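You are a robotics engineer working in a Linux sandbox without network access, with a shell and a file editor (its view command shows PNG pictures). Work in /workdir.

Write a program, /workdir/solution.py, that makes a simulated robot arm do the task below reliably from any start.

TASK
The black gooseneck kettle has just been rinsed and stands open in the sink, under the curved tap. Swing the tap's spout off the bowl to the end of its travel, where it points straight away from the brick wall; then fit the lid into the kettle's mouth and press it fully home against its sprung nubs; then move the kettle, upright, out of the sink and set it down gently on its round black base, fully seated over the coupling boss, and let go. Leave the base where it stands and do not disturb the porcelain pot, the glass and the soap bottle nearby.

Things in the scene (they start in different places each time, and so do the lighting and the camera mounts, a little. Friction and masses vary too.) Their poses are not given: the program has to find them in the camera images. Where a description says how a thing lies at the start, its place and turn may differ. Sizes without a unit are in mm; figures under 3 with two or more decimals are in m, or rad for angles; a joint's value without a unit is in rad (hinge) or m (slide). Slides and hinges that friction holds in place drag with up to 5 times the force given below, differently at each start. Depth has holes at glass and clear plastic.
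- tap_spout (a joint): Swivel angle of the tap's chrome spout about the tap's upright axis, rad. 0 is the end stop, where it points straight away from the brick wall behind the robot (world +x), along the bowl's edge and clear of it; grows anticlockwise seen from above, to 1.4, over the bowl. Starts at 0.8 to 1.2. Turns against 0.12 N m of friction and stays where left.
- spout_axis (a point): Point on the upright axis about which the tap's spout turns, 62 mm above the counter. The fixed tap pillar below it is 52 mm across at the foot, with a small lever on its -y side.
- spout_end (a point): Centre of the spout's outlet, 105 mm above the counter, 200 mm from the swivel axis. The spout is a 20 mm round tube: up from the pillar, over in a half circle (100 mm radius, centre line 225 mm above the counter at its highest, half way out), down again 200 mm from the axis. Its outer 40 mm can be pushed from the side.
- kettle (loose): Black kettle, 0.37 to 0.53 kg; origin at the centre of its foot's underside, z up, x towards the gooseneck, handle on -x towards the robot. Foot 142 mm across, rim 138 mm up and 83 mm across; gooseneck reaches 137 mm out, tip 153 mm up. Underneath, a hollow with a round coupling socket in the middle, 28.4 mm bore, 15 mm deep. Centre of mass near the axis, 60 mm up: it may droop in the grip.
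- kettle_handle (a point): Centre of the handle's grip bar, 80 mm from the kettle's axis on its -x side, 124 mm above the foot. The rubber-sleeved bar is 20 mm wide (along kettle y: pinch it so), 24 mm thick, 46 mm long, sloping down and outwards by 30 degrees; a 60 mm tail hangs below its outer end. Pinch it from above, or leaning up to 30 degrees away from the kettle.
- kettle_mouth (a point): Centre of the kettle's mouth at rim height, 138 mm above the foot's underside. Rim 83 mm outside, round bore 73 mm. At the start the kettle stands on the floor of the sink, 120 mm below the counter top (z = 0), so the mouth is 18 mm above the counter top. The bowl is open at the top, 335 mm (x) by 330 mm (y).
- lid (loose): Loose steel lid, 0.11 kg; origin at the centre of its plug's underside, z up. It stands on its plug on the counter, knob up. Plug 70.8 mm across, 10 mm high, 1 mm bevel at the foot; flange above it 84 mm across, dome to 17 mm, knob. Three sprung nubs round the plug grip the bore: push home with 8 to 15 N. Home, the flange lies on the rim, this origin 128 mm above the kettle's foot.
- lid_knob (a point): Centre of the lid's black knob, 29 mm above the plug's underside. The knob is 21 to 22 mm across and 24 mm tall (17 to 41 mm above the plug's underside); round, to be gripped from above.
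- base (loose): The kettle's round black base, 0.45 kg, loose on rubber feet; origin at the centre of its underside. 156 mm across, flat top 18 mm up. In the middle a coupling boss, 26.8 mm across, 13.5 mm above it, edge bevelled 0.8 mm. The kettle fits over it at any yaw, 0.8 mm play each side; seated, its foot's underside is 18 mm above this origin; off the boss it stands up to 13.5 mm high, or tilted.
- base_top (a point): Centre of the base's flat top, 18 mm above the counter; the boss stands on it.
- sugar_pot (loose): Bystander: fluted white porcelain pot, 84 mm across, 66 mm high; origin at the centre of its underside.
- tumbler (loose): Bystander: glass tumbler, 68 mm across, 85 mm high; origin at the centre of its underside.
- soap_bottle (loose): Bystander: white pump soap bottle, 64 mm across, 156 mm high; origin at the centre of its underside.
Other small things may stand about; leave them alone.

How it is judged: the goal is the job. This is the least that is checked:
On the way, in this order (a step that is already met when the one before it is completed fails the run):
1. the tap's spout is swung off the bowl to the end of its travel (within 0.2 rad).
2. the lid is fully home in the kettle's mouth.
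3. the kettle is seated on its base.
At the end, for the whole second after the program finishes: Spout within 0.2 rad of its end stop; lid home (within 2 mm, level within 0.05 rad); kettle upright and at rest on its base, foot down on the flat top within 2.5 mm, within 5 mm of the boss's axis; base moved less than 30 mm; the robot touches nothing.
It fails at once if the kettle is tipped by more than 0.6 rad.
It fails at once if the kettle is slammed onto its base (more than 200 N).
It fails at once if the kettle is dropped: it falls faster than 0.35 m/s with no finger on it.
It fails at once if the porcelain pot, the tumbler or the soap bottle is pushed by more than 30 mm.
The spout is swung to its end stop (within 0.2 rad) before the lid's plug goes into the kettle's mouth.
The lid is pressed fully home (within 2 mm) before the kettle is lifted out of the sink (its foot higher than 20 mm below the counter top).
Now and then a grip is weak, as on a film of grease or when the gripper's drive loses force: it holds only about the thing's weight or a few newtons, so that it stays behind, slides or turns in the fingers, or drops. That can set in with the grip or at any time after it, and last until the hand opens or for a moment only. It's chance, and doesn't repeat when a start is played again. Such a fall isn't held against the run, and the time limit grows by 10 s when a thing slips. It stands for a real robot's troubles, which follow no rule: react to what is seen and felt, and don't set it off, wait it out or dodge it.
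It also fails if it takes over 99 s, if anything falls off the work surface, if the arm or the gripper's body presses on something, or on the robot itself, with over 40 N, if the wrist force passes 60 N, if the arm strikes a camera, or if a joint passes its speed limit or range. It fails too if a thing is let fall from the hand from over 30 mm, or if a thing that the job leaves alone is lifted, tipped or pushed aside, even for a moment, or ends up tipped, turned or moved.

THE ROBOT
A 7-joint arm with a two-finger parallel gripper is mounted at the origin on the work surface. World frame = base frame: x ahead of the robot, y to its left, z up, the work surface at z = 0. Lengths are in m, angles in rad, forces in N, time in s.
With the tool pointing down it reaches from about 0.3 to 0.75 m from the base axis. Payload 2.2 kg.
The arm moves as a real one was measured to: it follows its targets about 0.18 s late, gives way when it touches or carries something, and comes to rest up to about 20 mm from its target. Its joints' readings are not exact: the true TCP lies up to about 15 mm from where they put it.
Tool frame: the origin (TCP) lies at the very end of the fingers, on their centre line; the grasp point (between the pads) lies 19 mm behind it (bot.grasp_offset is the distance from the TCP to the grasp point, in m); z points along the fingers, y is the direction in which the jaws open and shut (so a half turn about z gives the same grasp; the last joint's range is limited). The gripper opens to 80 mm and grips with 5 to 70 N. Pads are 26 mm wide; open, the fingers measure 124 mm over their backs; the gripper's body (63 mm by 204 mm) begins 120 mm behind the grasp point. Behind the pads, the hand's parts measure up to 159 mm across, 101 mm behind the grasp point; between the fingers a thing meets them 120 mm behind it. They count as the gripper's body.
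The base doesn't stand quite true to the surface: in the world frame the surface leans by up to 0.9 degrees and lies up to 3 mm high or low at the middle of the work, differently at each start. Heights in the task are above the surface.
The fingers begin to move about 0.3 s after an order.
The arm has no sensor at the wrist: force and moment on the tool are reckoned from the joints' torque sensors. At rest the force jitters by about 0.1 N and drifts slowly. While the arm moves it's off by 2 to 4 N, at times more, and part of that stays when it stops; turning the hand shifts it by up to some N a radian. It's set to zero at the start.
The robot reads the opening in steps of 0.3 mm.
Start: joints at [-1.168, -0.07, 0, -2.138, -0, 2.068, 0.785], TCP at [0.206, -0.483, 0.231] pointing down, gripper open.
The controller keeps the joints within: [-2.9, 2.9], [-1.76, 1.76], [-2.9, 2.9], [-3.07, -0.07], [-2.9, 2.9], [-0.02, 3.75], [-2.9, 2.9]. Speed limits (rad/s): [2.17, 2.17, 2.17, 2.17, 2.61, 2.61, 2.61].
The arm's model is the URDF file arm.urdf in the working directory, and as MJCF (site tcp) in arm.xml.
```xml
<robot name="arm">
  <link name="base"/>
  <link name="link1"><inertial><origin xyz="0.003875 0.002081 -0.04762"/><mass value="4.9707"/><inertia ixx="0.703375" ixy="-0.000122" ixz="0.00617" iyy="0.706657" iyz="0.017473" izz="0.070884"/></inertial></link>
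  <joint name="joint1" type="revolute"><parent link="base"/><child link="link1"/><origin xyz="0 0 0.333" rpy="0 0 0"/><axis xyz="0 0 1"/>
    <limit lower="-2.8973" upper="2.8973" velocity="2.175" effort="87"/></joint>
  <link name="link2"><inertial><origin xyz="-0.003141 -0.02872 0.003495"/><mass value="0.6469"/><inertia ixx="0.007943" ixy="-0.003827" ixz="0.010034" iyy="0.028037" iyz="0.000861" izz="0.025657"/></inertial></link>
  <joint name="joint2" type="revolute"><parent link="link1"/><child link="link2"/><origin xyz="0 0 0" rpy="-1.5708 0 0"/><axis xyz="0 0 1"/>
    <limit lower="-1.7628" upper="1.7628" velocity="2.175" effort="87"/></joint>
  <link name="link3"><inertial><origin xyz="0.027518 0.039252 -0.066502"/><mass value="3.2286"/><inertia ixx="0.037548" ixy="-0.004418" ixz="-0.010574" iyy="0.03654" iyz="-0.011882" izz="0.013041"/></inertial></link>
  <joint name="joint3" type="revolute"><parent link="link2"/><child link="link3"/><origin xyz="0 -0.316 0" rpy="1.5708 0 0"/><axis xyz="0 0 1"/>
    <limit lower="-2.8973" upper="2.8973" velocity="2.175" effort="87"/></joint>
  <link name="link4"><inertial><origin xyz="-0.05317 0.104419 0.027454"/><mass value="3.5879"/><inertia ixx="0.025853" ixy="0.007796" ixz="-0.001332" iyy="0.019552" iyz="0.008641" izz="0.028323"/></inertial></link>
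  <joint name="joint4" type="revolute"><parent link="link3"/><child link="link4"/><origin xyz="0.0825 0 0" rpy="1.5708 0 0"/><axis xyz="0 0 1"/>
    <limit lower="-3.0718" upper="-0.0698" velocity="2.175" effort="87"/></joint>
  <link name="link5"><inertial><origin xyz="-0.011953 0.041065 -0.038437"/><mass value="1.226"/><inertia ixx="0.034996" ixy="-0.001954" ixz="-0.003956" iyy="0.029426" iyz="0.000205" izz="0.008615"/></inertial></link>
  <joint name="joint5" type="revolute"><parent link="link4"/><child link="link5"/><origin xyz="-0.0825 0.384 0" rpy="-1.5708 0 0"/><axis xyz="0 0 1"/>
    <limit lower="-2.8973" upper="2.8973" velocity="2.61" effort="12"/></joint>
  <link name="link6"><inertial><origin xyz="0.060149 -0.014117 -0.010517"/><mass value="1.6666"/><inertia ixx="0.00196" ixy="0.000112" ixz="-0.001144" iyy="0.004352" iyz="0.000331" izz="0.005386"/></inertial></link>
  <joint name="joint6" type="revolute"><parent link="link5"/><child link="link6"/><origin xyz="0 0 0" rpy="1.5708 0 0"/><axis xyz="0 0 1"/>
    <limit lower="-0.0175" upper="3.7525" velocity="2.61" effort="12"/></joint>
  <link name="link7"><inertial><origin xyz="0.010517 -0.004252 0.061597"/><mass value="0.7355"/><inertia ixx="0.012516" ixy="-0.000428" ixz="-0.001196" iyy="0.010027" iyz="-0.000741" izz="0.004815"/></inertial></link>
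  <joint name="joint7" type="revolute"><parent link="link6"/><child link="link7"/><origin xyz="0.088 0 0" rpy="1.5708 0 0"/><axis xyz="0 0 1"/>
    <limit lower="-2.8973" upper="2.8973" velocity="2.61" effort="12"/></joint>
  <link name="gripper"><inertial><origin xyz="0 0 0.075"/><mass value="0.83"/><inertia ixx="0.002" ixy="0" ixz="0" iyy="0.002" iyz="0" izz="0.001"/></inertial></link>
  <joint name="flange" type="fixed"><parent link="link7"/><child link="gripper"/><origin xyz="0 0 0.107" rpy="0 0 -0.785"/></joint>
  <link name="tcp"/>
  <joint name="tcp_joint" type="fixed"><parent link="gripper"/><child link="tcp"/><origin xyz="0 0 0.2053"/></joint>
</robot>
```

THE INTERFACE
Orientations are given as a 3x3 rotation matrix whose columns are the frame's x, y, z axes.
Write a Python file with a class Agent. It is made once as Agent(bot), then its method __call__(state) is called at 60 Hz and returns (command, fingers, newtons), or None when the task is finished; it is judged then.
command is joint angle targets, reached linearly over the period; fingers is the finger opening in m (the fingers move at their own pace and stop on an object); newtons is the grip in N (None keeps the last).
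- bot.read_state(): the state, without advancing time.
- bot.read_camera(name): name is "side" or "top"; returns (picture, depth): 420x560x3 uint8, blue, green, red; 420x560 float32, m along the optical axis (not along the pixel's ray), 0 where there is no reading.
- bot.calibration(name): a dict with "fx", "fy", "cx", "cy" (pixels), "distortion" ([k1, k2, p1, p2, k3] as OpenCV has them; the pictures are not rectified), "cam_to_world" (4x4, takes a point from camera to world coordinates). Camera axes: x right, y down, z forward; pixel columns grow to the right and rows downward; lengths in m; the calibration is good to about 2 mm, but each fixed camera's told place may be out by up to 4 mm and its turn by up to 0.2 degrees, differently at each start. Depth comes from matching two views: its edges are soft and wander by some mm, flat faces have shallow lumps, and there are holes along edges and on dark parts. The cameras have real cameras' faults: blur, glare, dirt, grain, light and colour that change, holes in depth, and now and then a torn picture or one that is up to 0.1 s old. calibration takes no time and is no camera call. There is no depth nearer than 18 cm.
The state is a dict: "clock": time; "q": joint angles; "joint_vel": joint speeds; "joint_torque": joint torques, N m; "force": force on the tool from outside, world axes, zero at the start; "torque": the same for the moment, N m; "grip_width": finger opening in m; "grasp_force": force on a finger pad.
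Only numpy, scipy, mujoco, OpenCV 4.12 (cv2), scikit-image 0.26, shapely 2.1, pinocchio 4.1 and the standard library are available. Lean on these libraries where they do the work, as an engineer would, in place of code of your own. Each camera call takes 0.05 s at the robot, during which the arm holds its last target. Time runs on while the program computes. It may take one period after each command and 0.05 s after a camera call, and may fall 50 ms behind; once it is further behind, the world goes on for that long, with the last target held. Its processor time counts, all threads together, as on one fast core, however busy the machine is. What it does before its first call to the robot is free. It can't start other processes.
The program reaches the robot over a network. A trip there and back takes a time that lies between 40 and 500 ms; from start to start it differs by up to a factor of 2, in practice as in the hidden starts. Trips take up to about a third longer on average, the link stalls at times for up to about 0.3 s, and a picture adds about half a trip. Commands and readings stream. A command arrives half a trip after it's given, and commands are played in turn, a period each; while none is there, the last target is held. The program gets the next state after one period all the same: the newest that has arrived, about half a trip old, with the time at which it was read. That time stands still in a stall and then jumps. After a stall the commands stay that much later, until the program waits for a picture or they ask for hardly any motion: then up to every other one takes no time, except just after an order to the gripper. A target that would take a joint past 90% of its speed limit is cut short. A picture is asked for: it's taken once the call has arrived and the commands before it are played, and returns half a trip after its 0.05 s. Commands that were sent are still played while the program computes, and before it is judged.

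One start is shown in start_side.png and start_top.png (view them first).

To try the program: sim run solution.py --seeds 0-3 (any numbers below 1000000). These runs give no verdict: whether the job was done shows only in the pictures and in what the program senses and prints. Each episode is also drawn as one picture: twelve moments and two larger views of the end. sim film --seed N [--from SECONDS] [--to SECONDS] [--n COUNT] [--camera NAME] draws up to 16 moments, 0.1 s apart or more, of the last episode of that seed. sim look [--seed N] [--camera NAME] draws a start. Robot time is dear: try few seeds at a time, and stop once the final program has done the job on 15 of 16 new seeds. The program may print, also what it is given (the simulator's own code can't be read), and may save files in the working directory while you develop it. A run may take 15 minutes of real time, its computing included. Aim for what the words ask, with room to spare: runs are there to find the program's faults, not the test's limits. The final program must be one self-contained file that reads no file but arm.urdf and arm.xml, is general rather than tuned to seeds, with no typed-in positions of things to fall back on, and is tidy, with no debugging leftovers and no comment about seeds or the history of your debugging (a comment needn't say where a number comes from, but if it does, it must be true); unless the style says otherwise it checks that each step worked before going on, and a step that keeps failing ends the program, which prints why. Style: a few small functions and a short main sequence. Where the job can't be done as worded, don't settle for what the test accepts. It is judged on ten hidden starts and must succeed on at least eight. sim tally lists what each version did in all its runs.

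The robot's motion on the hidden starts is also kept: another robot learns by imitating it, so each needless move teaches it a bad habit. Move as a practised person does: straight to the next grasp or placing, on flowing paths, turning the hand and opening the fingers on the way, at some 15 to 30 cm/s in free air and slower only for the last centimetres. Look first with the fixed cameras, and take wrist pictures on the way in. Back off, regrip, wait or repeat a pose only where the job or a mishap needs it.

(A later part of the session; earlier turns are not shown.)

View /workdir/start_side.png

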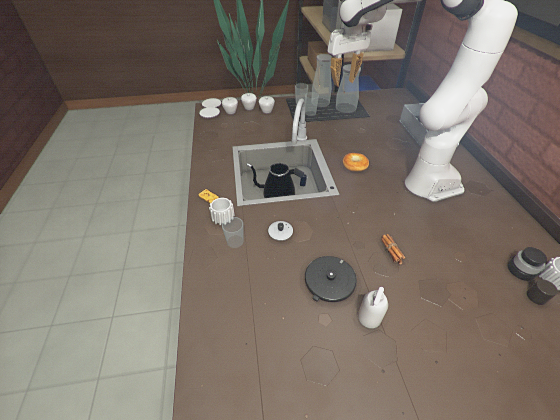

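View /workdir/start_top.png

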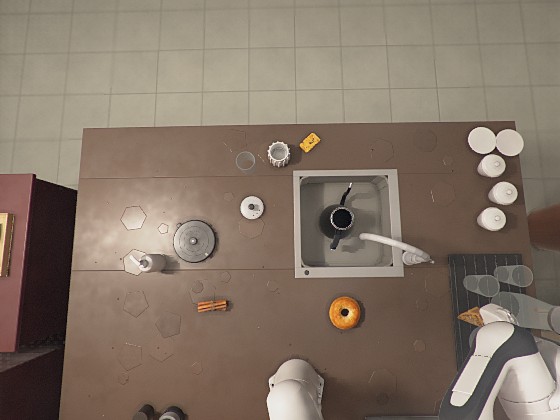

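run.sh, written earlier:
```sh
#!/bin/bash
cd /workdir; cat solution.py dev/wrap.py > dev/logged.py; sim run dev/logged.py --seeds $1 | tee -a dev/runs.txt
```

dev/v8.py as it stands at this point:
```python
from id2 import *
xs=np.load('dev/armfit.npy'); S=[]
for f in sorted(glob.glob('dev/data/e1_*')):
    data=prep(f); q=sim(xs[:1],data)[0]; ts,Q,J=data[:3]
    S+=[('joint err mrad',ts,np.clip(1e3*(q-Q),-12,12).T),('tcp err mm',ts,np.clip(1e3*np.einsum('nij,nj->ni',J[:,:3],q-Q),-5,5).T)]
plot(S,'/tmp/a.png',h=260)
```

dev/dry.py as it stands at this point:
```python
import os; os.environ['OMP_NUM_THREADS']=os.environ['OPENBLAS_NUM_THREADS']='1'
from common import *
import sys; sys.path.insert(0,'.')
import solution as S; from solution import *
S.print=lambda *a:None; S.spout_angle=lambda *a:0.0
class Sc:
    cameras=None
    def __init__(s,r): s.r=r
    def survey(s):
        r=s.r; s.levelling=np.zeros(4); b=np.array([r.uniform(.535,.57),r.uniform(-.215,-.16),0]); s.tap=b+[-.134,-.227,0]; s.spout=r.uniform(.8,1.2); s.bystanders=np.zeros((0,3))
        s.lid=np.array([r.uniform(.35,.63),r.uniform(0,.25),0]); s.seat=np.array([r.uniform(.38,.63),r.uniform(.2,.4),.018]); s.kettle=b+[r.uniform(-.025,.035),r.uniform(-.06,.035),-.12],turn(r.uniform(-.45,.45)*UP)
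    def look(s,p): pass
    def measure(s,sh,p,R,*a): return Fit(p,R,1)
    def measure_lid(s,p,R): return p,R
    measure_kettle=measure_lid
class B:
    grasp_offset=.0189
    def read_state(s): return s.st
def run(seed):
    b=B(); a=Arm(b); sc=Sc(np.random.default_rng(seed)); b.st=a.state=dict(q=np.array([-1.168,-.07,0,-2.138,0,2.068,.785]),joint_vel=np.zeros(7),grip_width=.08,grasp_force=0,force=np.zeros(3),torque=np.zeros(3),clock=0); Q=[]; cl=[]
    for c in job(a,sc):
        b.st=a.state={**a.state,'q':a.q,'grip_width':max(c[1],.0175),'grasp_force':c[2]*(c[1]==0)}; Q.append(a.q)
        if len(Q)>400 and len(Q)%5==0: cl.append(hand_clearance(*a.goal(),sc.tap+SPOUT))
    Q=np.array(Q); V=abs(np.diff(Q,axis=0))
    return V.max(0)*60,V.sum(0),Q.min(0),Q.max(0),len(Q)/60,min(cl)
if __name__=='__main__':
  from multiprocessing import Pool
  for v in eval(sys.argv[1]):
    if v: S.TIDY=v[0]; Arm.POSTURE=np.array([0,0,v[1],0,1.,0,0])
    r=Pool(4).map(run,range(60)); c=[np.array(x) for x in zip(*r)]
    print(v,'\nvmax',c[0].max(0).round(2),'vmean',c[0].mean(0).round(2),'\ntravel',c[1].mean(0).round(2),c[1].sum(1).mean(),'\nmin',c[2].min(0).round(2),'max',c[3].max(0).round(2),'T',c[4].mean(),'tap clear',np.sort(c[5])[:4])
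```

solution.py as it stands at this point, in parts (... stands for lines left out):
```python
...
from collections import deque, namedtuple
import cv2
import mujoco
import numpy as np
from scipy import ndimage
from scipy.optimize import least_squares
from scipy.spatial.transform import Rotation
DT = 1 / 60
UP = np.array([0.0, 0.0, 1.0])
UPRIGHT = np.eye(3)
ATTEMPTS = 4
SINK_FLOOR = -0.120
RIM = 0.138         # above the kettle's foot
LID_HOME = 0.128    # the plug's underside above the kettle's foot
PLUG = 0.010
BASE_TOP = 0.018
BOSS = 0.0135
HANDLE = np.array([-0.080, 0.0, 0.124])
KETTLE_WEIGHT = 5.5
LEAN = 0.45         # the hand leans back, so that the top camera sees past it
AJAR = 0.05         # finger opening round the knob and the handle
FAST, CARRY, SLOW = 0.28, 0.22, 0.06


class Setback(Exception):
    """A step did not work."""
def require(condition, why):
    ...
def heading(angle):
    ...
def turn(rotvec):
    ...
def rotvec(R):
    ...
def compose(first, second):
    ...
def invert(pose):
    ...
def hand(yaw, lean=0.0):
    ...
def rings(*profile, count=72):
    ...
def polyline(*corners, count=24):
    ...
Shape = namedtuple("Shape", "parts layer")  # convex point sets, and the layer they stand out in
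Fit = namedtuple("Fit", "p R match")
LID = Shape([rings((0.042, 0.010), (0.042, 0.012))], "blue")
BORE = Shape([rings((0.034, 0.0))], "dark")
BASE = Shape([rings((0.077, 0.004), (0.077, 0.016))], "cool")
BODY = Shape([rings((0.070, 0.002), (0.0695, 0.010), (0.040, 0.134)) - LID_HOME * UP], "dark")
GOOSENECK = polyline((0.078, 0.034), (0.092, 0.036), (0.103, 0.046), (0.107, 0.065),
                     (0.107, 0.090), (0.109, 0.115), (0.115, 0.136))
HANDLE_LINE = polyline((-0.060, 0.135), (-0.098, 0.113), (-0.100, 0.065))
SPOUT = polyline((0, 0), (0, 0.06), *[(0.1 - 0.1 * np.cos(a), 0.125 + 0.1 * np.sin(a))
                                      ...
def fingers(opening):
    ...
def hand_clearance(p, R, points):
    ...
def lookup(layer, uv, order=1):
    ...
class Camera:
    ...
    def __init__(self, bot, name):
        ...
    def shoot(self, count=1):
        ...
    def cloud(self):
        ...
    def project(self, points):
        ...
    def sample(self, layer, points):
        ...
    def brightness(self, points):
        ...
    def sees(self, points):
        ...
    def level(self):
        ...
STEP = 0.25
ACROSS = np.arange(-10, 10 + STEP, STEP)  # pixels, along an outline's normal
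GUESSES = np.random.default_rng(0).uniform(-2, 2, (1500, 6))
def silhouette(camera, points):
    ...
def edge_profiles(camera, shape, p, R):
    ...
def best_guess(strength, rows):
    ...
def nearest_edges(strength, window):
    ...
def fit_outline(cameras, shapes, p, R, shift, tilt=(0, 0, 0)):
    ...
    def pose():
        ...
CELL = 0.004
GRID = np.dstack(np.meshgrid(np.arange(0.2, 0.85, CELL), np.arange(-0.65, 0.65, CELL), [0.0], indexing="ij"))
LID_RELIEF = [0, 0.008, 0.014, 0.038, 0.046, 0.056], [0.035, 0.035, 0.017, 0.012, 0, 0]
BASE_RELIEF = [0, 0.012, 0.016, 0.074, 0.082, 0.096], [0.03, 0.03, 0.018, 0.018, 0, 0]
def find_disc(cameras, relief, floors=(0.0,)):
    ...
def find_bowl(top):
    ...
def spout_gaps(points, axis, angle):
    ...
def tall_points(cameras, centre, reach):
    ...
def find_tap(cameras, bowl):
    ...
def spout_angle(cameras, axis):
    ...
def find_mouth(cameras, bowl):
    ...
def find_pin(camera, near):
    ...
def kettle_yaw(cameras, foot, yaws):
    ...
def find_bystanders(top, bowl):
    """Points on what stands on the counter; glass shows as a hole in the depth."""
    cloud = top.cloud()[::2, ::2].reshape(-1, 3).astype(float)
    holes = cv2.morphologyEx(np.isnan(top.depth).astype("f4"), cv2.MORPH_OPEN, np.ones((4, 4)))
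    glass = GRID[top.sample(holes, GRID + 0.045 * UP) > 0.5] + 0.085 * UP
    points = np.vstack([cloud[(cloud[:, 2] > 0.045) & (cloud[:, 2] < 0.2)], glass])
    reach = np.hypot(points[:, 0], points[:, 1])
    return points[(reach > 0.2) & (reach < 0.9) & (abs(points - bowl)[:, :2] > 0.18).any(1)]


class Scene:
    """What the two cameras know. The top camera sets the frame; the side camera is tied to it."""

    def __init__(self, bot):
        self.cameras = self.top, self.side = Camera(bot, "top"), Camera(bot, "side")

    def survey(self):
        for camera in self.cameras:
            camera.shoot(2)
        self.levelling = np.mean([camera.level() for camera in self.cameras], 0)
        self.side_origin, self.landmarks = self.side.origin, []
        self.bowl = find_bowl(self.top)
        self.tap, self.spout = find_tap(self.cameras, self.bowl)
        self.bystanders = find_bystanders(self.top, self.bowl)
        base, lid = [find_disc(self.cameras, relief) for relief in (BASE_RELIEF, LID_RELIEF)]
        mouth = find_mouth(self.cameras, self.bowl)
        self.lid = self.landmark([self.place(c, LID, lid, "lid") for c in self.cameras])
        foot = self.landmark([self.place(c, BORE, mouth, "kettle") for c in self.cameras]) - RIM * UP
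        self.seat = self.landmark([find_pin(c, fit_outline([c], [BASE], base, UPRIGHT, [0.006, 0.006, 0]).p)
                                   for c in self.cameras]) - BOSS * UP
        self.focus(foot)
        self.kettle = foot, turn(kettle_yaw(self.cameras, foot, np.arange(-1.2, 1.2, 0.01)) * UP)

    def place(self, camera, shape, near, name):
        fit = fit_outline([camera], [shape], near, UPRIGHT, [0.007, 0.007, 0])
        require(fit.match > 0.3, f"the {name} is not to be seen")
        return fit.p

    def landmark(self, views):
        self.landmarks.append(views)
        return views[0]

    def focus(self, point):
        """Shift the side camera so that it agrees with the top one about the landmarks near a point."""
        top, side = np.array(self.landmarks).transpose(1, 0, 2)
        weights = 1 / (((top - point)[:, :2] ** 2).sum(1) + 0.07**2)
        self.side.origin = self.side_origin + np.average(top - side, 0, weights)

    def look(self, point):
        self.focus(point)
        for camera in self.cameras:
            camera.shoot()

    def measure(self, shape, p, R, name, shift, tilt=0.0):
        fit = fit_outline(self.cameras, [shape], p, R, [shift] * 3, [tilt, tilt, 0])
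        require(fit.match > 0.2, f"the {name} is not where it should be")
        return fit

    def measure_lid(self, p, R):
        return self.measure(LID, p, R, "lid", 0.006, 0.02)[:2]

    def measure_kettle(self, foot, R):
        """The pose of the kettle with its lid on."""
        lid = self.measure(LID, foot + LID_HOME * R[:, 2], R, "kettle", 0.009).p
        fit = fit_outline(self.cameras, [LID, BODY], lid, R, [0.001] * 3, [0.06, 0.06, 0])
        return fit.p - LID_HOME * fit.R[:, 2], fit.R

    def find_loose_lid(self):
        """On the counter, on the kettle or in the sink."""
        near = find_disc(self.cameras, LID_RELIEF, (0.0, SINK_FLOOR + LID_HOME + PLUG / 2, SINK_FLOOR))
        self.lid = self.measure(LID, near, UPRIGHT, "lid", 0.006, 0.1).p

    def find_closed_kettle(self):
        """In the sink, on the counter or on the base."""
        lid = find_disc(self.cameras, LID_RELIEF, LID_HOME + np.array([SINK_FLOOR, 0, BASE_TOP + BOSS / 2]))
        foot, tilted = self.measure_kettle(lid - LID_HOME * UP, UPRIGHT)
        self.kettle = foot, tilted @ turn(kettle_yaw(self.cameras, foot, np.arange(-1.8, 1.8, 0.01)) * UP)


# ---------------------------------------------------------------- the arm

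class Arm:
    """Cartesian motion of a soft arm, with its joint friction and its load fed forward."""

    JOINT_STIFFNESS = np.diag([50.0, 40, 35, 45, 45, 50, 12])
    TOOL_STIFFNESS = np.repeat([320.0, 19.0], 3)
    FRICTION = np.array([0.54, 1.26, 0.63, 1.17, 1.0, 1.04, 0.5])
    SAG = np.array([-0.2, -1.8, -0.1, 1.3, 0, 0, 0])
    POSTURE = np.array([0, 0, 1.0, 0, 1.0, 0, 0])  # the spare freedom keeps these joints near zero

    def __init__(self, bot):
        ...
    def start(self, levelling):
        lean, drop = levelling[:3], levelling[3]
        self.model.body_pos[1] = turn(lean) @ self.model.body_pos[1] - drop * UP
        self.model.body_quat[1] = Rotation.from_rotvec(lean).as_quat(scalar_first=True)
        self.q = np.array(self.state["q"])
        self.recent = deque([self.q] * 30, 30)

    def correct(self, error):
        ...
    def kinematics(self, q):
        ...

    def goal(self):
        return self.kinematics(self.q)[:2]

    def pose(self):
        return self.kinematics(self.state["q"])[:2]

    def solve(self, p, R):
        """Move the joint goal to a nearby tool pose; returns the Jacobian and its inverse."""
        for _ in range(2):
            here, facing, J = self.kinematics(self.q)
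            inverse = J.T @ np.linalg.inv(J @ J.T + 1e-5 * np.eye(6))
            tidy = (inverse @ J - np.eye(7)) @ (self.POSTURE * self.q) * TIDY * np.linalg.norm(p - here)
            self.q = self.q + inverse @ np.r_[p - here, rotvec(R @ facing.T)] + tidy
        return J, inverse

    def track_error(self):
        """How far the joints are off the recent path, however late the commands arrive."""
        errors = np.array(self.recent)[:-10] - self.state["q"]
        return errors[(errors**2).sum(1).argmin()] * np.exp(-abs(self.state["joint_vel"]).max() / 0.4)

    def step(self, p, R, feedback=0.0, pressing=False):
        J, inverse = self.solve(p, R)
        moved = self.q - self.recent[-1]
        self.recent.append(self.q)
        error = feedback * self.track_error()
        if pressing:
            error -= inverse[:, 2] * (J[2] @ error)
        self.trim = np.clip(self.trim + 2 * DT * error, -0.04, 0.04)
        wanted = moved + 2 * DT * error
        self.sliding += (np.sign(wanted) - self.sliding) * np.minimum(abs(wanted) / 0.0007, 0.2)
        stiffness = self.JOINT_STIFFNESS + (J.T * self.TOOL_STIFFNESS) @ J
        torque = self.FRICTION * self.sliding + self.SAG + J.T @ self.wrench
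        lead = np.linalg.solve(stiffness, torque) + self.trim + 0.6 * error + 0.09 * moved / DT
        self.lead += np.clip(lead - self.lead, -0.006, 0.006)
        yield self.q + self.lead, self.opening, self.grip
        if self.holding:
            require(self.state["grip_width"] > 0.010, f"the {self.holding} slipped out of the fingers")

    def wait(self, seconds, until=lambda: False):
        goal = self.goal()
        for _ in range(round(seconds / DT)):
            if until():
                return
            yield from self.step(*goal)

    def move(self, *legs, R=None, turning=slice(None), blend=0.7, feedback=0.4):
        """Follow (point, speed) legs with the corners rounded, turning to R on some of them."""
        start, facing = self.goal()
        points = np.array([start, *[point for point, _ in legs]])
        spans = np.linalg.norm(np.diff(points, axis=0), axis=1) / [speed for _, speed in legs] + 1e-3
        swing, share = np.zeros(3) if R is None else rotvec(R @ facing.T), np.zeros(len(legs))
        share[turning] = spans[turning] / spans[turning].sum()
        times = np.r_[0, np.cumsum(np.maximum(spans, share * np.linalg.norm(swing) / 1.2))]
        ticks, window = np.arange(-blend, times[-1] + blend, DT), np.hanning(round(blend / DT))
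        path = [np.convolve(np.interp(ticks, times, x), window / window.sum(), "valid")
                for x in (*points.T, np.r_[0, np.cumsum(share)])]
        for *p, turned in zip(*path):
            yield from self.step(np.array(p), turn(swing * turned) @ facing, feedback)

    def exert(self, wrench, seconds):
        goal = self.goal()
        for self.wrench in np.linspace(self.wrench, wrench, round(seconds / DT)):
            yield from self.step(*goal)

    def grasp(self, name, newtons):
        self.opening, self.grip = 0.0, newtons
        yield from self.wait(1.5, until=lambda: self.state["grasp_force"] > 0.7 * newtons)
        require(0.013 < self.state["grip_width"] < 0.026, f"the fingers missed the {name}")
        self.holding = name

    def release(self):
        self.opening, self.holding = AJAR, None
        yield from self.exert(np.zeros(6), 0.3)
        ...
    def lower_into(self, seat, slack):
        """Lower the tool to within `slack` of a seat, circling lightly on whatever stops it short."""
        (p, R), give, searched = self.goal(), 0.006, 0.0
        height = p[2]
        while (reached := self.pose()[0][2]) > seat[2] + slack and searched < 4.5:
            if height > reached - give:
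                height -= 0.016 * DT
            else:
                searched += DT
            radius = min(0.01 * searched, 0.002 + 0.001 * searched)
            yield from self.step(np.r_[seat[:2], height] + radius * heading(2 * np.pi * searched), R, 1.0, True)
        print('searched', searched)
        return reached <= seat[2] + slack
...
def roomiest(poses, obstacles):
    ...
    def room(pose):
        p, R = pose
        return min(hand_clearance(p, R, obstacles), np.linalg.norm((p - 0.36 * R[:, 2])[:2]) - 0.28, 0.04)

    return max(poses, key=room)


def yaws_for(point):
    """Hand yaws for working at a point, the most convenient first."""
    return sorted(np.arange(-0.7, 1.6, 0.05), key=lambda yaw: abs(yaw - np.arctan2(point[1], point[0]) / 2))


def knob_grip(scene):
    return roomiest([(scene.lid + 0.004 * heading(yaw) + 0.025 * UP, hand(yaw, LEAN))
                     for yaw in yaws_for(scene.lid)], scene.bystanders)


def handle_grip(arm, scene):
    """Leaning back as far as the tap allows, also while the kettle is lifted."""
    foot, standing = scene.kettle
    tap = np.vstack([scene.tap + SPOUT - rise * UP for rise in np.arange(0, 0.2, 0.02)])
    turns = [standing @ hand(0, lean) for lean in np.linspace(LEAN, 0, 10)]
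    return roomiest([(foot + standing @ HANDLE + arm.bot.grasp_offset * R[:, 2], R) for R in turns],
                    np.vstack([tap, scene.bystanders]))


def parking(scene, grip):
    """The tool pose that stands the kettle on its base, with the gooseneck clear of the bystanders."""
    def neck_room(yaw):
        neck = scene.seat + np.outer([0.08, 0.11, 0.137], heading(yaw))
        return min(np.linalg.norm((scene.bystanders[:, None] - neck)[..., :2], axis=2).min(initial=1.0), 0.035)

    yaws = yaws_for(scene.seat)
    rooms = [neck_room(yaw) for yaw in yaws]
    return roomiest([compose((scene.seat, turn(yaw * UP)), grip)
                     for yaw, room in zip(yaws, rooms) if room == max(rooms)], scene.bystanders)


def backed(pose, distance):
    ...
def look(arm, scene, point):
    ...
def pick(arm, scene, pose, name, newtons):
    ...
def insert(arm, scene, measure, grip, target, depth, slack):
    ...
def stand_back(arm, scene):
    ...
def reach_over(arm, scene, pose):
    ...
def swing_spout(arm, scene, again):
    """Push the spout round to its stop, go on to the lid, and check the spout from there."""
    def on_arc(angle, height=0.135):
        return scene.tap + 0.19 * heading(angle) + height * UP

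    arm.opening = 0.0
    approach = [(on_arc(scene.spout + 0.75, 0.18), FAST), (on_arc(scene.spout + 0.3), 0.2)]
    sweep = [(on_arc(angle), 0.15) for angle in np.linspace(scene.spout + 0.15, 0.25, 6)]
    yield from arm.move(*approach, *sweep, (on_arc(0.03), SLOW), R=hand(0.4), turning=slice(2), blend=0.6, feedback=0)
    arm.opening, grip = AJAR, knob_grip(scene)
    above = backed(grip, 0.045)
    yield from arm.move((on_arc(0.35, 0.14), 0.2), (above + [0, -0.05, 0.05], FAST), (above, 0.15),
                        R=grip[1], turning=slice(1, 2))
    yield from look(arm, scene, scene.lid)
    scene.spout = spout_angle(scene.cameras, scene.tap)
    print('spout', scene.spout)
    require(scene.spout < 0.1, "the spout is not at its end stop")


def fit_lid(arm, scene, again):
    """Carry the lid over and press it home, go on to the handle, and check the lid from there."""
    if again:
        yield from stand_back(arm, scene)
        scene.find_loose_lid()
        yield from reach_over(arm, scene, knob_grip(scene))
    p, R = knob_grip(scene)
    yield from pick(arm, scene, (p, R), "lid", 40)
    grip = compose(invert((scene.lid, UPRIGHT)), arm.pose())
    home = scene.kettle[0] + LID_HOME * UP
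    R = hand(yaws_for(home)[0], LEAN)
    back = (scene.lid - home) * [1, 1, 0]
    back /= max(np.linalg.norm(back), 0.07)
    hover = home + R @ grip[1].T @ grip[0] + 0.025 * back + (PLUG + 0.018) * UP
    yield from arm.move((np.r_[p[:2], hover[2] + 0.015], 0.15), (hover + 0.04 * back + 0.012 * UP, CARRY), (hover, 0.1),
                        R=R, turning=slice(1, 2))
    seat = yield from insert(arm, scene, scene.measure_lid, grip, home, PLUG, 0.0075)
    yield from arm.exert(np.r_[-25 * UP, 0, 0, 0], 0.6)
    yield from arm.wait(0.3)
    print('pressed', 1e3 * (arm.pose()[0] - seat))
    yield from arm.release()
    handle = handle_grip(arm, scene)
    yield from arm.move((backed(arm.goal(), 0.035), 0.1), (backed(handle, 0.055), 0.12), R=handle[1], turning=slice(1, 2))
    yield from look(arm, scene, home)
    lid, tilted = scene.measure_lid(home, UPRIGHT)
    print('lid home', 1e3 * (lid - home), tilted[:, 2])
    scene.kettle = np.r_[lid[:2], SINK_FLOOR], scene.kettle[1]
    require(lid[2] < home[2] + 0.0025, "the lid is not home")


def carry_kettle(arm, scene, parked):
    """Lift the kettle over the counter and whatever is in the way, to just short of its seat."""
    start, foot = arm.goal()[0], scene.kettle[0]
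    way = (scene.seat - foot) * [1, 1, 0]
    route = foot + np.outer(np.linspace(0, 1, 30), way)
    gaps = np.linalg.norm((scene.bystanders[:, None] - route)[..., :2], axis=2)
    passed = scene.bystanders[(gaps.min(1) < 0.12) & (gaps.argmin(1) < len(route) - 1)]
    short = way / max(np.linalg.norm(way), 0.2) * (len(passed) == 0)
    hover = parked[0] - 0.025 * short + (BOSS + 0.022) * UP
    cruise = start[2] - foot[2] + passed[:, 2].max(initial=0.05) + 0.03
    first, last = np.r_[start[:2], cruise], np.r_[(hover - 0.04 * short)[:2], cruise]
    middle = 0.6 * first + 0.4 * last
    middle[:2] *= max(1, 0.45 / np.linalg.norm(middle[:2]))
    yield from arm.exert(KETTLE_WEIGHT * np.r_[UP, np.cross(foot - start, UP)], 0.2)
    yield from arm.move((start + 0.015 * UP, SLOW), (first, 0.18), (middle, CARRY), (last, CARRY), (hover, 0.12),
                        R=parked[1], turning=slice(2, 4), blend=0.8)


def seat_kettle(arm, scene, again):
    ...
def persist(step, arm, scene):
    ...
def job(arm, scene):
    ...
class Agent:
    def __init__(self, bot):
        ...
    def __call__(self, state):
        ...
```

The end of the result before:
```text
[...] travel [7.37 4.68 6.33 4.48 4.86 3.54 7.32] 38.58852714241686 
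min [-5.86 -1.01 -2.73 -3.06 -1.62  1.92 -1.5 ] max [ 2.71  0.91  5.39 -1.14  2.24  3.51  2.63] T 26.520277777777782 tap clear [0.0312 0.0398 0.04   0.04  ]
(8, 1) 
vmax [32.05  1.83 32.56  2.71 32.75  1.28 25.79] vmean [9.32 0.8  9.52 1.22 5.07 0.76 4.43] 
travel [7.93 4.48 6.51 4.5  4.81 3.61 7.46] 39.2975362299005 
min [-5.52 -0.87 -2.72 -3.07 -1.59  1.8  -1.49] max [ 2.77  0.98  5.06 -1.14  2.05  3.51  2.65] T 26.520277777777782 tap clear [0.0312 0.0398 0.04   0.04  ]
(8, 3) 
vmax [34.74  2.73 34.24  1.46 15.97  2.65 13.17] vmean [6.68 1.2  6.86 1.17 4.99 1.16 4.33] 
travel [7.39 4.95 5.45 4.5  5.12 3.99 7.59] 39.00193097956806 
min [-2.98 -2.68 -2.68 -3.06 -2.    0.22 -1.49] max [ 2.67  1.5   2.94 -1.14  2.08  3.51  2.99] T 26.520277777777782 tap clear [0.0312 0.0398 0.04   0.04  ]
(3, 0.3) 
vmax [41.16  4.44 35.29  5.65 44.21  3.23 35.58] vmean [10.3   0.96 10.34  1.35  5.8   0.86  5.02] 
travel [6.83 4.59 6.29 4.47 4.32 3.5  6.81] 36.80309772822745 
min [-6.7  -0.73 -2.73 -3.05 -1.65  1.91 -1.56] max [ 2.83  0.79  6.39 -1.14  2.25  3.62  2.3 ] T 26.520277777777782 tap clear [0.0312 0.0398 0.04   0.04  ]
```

```bash
cd /workdir; python - <<'E'
s=open('solution.py').read()
def between(s,a,b,new):
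    i=s.index(a); j=s.index(b,i); return s[:i]+new+s[j:]
s=s.replace("    POSTURE = np.array([0, 0, 1.0, 0, 1.0, 0, 0])  # the spare freedom keeps these joints near zero\n",
"""    # Joints 3 and 5 are drawn to zero, and near the wrist's singularity it is the yaw that gives.
    POSE_WEIGHTS = np.array([1e4, 1e4, 1e4, 100, 100, 1])
    POSTURE_WEIGHTS = np.array([0, 0, 100, 0, 0.02, 0, 0])
""")
s=s.replace("""        self.q = np.array(self.state["q"])
""","""        self.q, self.R = np.array(self.state["q"]), self.pose()[1]
""")
s=s.replace("        return self.kinematics(self.q)[:2]","        return self.kinematics(self.q)[0], self.R")
s=between(s,"    def solve(self","    def track_error",'''    def solve(self, q, p, R, iterations=15):
        for _ in range(iterations):
            here, facing, J = self.kinematics(q)
            miss, weighted = np.r_[p - here, rotvec(R @ facing.T)], J.T * self.POSE_WEIGHTS
            change = np.linalg.solve(weighted @ J + np.diag(self.POSTURE_WEIGHTS + 0.01),
                                     weighted @ miss - self.POSTURE_WEIGHTS * q)
            q = q + change / max(1, abs(change).max() / 0.3)
        return q

''')
s=between(s,"    def step(self","        self.trim = np.clip",'''    def step(self, q, feedback=0.0, pressing=False):
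        J, moved, self.q = self.kinematics(q)[2], q - self.q, q
        self.recent.append(q)
        error = feedback * self.track_error()
        if pressing:  # falling short in height is then meant
            error -= np.linalg.solve(J.T @ J + 1e-4 * np.eye(7), J[2]) * (J[2] @ error)
''')
s=between(s,"    def wait(self","    def grasp(",'''    def wait(self, seconds, until=lambda: False):
        for _ in range(round(seconds / DT)):
            if until():
                return
            yield from self.step(self.q)

    def move(self, *legs, R=None, turning=slice(None), straight=False, blend=0.7, feedback=0.4):
        """Follow (point, speed) legs with the corners rounded, turning to R on some of them."""
        (start, facing), self.R = self.goal(), self.R if R is None else R
        lengths = np.linalg.norm(np.diff([start, *[point for point, _ in legs]], axis=0), axis=1) + 1e-6
        shares, swing = np.zeros(len(legs)), rotvec(self.R @ facing.T)
        shares[turning] = lengths[turning] / lengths[turning].sum()
        knots, times = [self.q], [0.0]
        for (end, speed), length, share in zip(legs, lengths, shares):
            pieces = 1 + straight * int(length / 0.05)
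            for point in np.linspace(start, end, pieces + 1)[1:]:
                facing = turn(swing * share / pieces) @ facing
                knots.append(self.solve(knots[-1], point, facing, 5 if straight else 15))
                times.append(times[-1] + max(length / pieces / speed, abs(knots[-1] - knots[-2]).max() / 1.2))
            start = end
        ticks, window = np.arange(-blend, times[-1] + blend, DT), np.hanning(round(blend / DT))
        path = [np.convolve(np.interp(ticks, times, joint), window / window.sum(), "valid") for joint in zip(*knots)]
        for q in np.transpose(path):
            yield from self.step(q, feedback)

    def exert(self, wrench, seconds):
        for self.wrench in np.linspace(self.wrench, wrench, round(seconds / DT)):
            yield from self.step(self.q)

''')
s=s.replace("""            yield from self.step(np.r_[seat[:2], height] + radius * heading(2 * np.pi * searched), R, 1.0, True)
""","""            point = np.r_[seat[:2], height] + radius * heading(2 * np.pi * searched)
            yield from self.step(self.solve(self.q, point, R, 1), feedback=1.0, pressing=True)
""").replace("TIDY=3\n","")
s=between(s,"def yaws_for","def handle_grip",'''def bearing(point):
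    return np.arctan2(point[1], point[0])


def knob_grip(scene):
    """In the arm's own plane, leaning back as far as there is room."""
    yaw = bearing(scene.lid)
    return roomiest([(scene.lid + 0.009 * lean * heading(yaw) + 0.025 * UP, hand(yaw, lean))
                     for lean in np.linspace(LID_LEAN, 0, 10)], scene.bystanders)


''')
s=s.replace("np.linspace(LEAN, 0, 10)","np.linspace(HANDLE_LEAN, 0, 6)")
s=s.replace("    yaws = yaws_for(scene.seat)\n","    yaws = sorted(np.arange(-0.7, 1.6, 0.05), key=lambda yaw: abs(yaw - bearing(scene.seat) / 2))\n")
s=s.replace("LEAN = 0.45         # the hand leans back, so that the top camera sees past it","LID_LEAN, HANDLE_LEAN = 0.45, 0.25  # the hand leans back, so that the top camera sees past it")
s=s.replace("p - 0.36 * R[:, 2])[:2]) - 0.28, 0.04)","p - 0.36 * R[:, 2])[:2]) - 0.27, 0.04)")
s=s.replace("R=hand(0.4), turning=slice(2), blend=0.6, feedback=0)","\n                        R=hand(0.4), turning=slice(2), straight=True, blend=0.6, feedback=0)").replace("SLOW), \n","SLOW),\n")
s=s.replace("(above + [0, -0.05, 0.05], FAST), (above, 0.15),\n                        R=grip[1], turning=slice(1, 2))","(turn(-0.1 * UP) @ above + 0.04 * UP, FAST), (above, 0.15),\n                        R=grip[1], turning=slice(1, 3))")
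s=s.replace("R = hand(yaws_for(home)[0], LEAN)","R = hand(bearing(home), LID_LEAN)")
s=s.replace("""(hover, 0.1),
                        R=R, turning=slice(1, 2))""","""(hover, 0.1),
                        R=R, turning=slice(1, 3))""")
s=between(s,"    middle = 0.6","    yield from arm.exert(KETTLE","")
s=s.replace("(middle, CARRY), ","").replace("turning=slice(2, 4), blend=0.8","turning=slice(2, 3), straight=True, blend=0.8")
open('solution.py','w').write(s)
E
sed -i 's/r.uniform(.35,.63),r.uniform(0,.25)/r.uniform(.37,.63),r.uniform(0,.25)/; s/s.levelling=np.zeros(4)/s.levelling=np.r_[r.uniform(-.012,.012,2),0,0]/' dev/dry.py
python dev/dry.py "[0]"
cat > dev/dry1.py <<'E'
from dry import *
Sx=[]
for seed in (1,2,3):
    b=B(); a=Arm(b); sc=Sc(np.random.default_rng(seed)); b.st=a.state=dict(q=np.array([-1.168,-.07,0,-2.138,0,2.068,.785]),joint_vel=np.zeros(7),grip_width=.08,grasp_force=0,force=np.zeros(3),torque=np.zeros(3),clock=0); Q=[];P=[]
    for c in job(a,sc):
        b.st=a.state={**a.state,'q':a.q,'grip_width':max(c[1],.0175),'grasp_force':c[2]*(c[1]==0)}; Q.append(a.q); P.append(a.goal()[0])
    Q=np.array(Q);P=np.array(P);t=np.arange(len(Q))/60
    Sx+=[('q',t,Q.T),('v',t,np.gradient(Q,axis=0).T*60),('p, speed',t,[*P.T,np.linalg.norm(np.gradient(P,axis=0),axis=1)*60])]
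plot(Sx,'/tmp/a.png')
E
python dev/dry1.py
```

View /tmp/a.png

```text
0 
vmax [0.67 0.7  0.   0.99 1.   0.98 1.2 ] vmean [0.61 0.59 0.   0.78 0.55 0.62 0.95] 
travel [3.58 4.12 0.   3.97 1.97 3.47 4.58] 21.698300848821145 
min [-1.17 -0.72 -0.   -2.98 -0.45  1.92 -0.71] max [ 0.93  0.78  0.   -1.14  0.94  3.44  1.78] T 26.436388888888885 tap clear [0.0397 0.0398 0.0432 0.0455]
```

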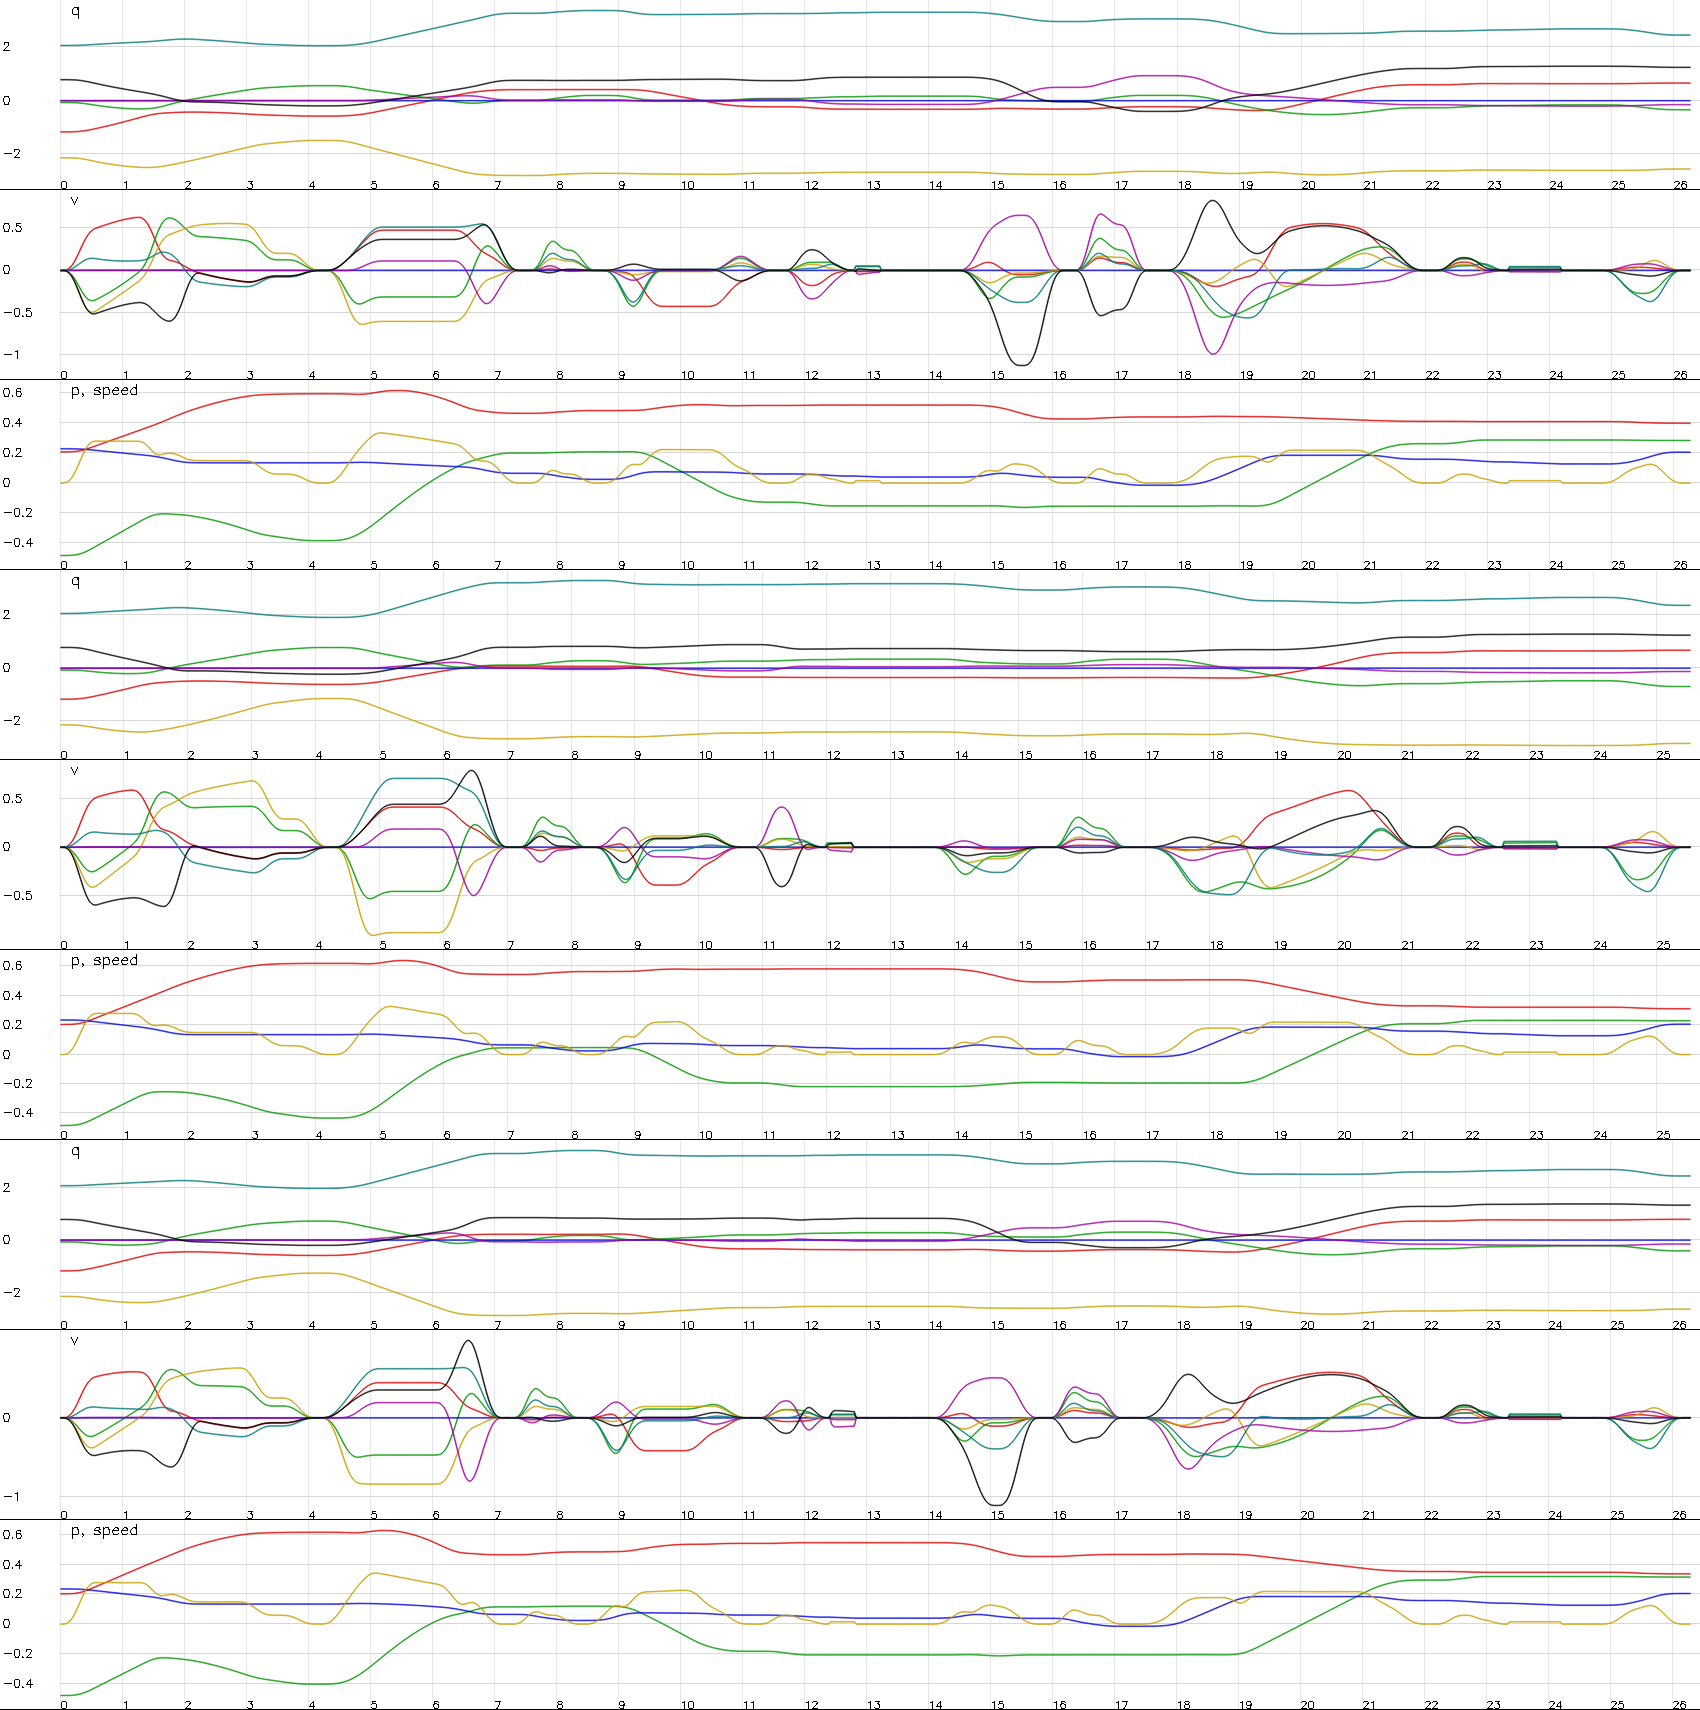

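```bash
cd /workdir; sed -i 's/np.hanning(round(blend \/ DT))/np.sqrt(np.hanning(round(blend \/ DT)))/' solution.py; dev/run.sh 0,2,3,4 || dev/run.sh 2-5
```

```text
seed 0: ran (34.14 s, 0.73 s of it while the program computed)
  peaks (forces smoothed over 0.04 s; joint_speed as a share of its limit): {'wrist_N': 19.61, 'joint_speed': 0.44}
  printed:
    [8.5] spout 0.0
    [13.5] held err [-0.146  0.153 -1.443] [-0.003  0.002  0.   ]
    [15.7] searched 0.0
    [16.6] pressed [-0.336 -0.494 -3.088]
    [19.1] lid home [-0.088 -0.048 -0.738] [-0.001  0.002  1.   ]
    [26.5] held err [-1.648  2.225 -3.593] [-0.001  0.014 -0.   ]
    [29.5] searched 0.233
    [29.8] seated [0.908 1.674 0.18 ]
    [32.2] final [ 0.633  1.4   -0.175] [-0.005 -0.002  1.   ]
    [32.2] Done: spout at its stop, lid home, kettle seated.
    log 1799219358_12944
seed 2: ran (32.65 s, 0.67 s of it while the program computed)
  peaks (forces smoothed over 0.04 s; joint_speed as a share of its limit): {'wrist_N': 20.77, 'joint_speed': 0.37}
  printed:
    [8.2] spout 0.0
    [13.2] held err [-0.249  0.532 -2.791] [-0.007 -0.001  0.   ]
    [15.3] searched 0.0
    [16.2] pressed [-0.47  -0.414 -3.255]
    [18.6] lid home [-0.295 -0.306 -2.22 ] [0.003 0.005 1.   ]
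    [25.7] held err [-2.774  1.933 -3.093] [ 0.012  0.014 -0.   ]
    [28.4] searched 0.0
    [28.8] seated [-0.027  0.107 -0.508]
    [30.9] final [-1.246 -0.665 -0.378] [ 0.005 -0.001  1.   ]
    [30.9] Done: spout at its stop, lid home, kettle seated.
    log 1799219355_12945
seed 3: ran (32.47 s, 0.79 s of it while the program computed)
  peaks (forces smoothed over 0.04 s; joint_speed as a share of its limit): {'wrist_N': 24.84, 'joint_speed': 0.45}
  printed:
    [7.9] spout -0.04
    [12.7] held err [ 0.295 -0.811 -0.135] [-0.002 -0.001 -0.   ]
    [14.9] searched 0.0
    [15.8] pressed [ 0.487  0.023 -1.501]
    [18.3] lid home [ 0.411 -0.28  -1.406] [0.    0.005 1.   ]
    [25.7] held err [-4.893 -0.039 -3.641] [ 0.005  0.026 -0.   ]
    [28.3] searched 0.0
    [28.6] seated [-0.256 -0.007 -0.144]
    [30.7] final [-0.188 -0.031  0.248] [ 0.001 -0.007  1.   ]
    [30.7] Done: spout at its stop, lid home, kettle seated.
    log 1799219354_12948
seed 4: ran (33.56 s, 0.79 s of it while the program computed)
  peaks (forces smoothed over 0.04 s; joint_speed as a share of its limit): {'wrist_N': 22.33, 'joint_speed': 0.47}
  printed:
    [8.7] spout 0.04
    [13.5] held err [-0.112  1.702 -0.921] [-0.004 -0.002  0.   ]
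    [15.8] searched 0.0
    [16.7] pressed [ 0.177  0.109 -0.79 ]
    [19.3] lid home [-0.501  0.287  0.378] [0.003 0.002 1.   ]
    [26.5] held err [-3.339  3.084 -1.781] [ 0.022  0.019 -0.   ]
    [29.4] searched 0.0
    [29.6] seated [0.389 0.643 0.874]
    [31.7] final [-1.017  2.666  0.488] [ 0.006 -0.027  1.   ]
    [31.7] Done: spout at its stop, lid home, kettle seated.
    log 1799219356_12947
seed 0 drawn, picture: /workdir/pics/film_22_0.png
seed 2 drawn, picture: /workdir/pics/film_22_2.png
seed 3 drawn, picture: /workdir/pics/film_22_3.png
seed 4 drawn, picture: /workdir/pics/film_22_4.png
4 run
```

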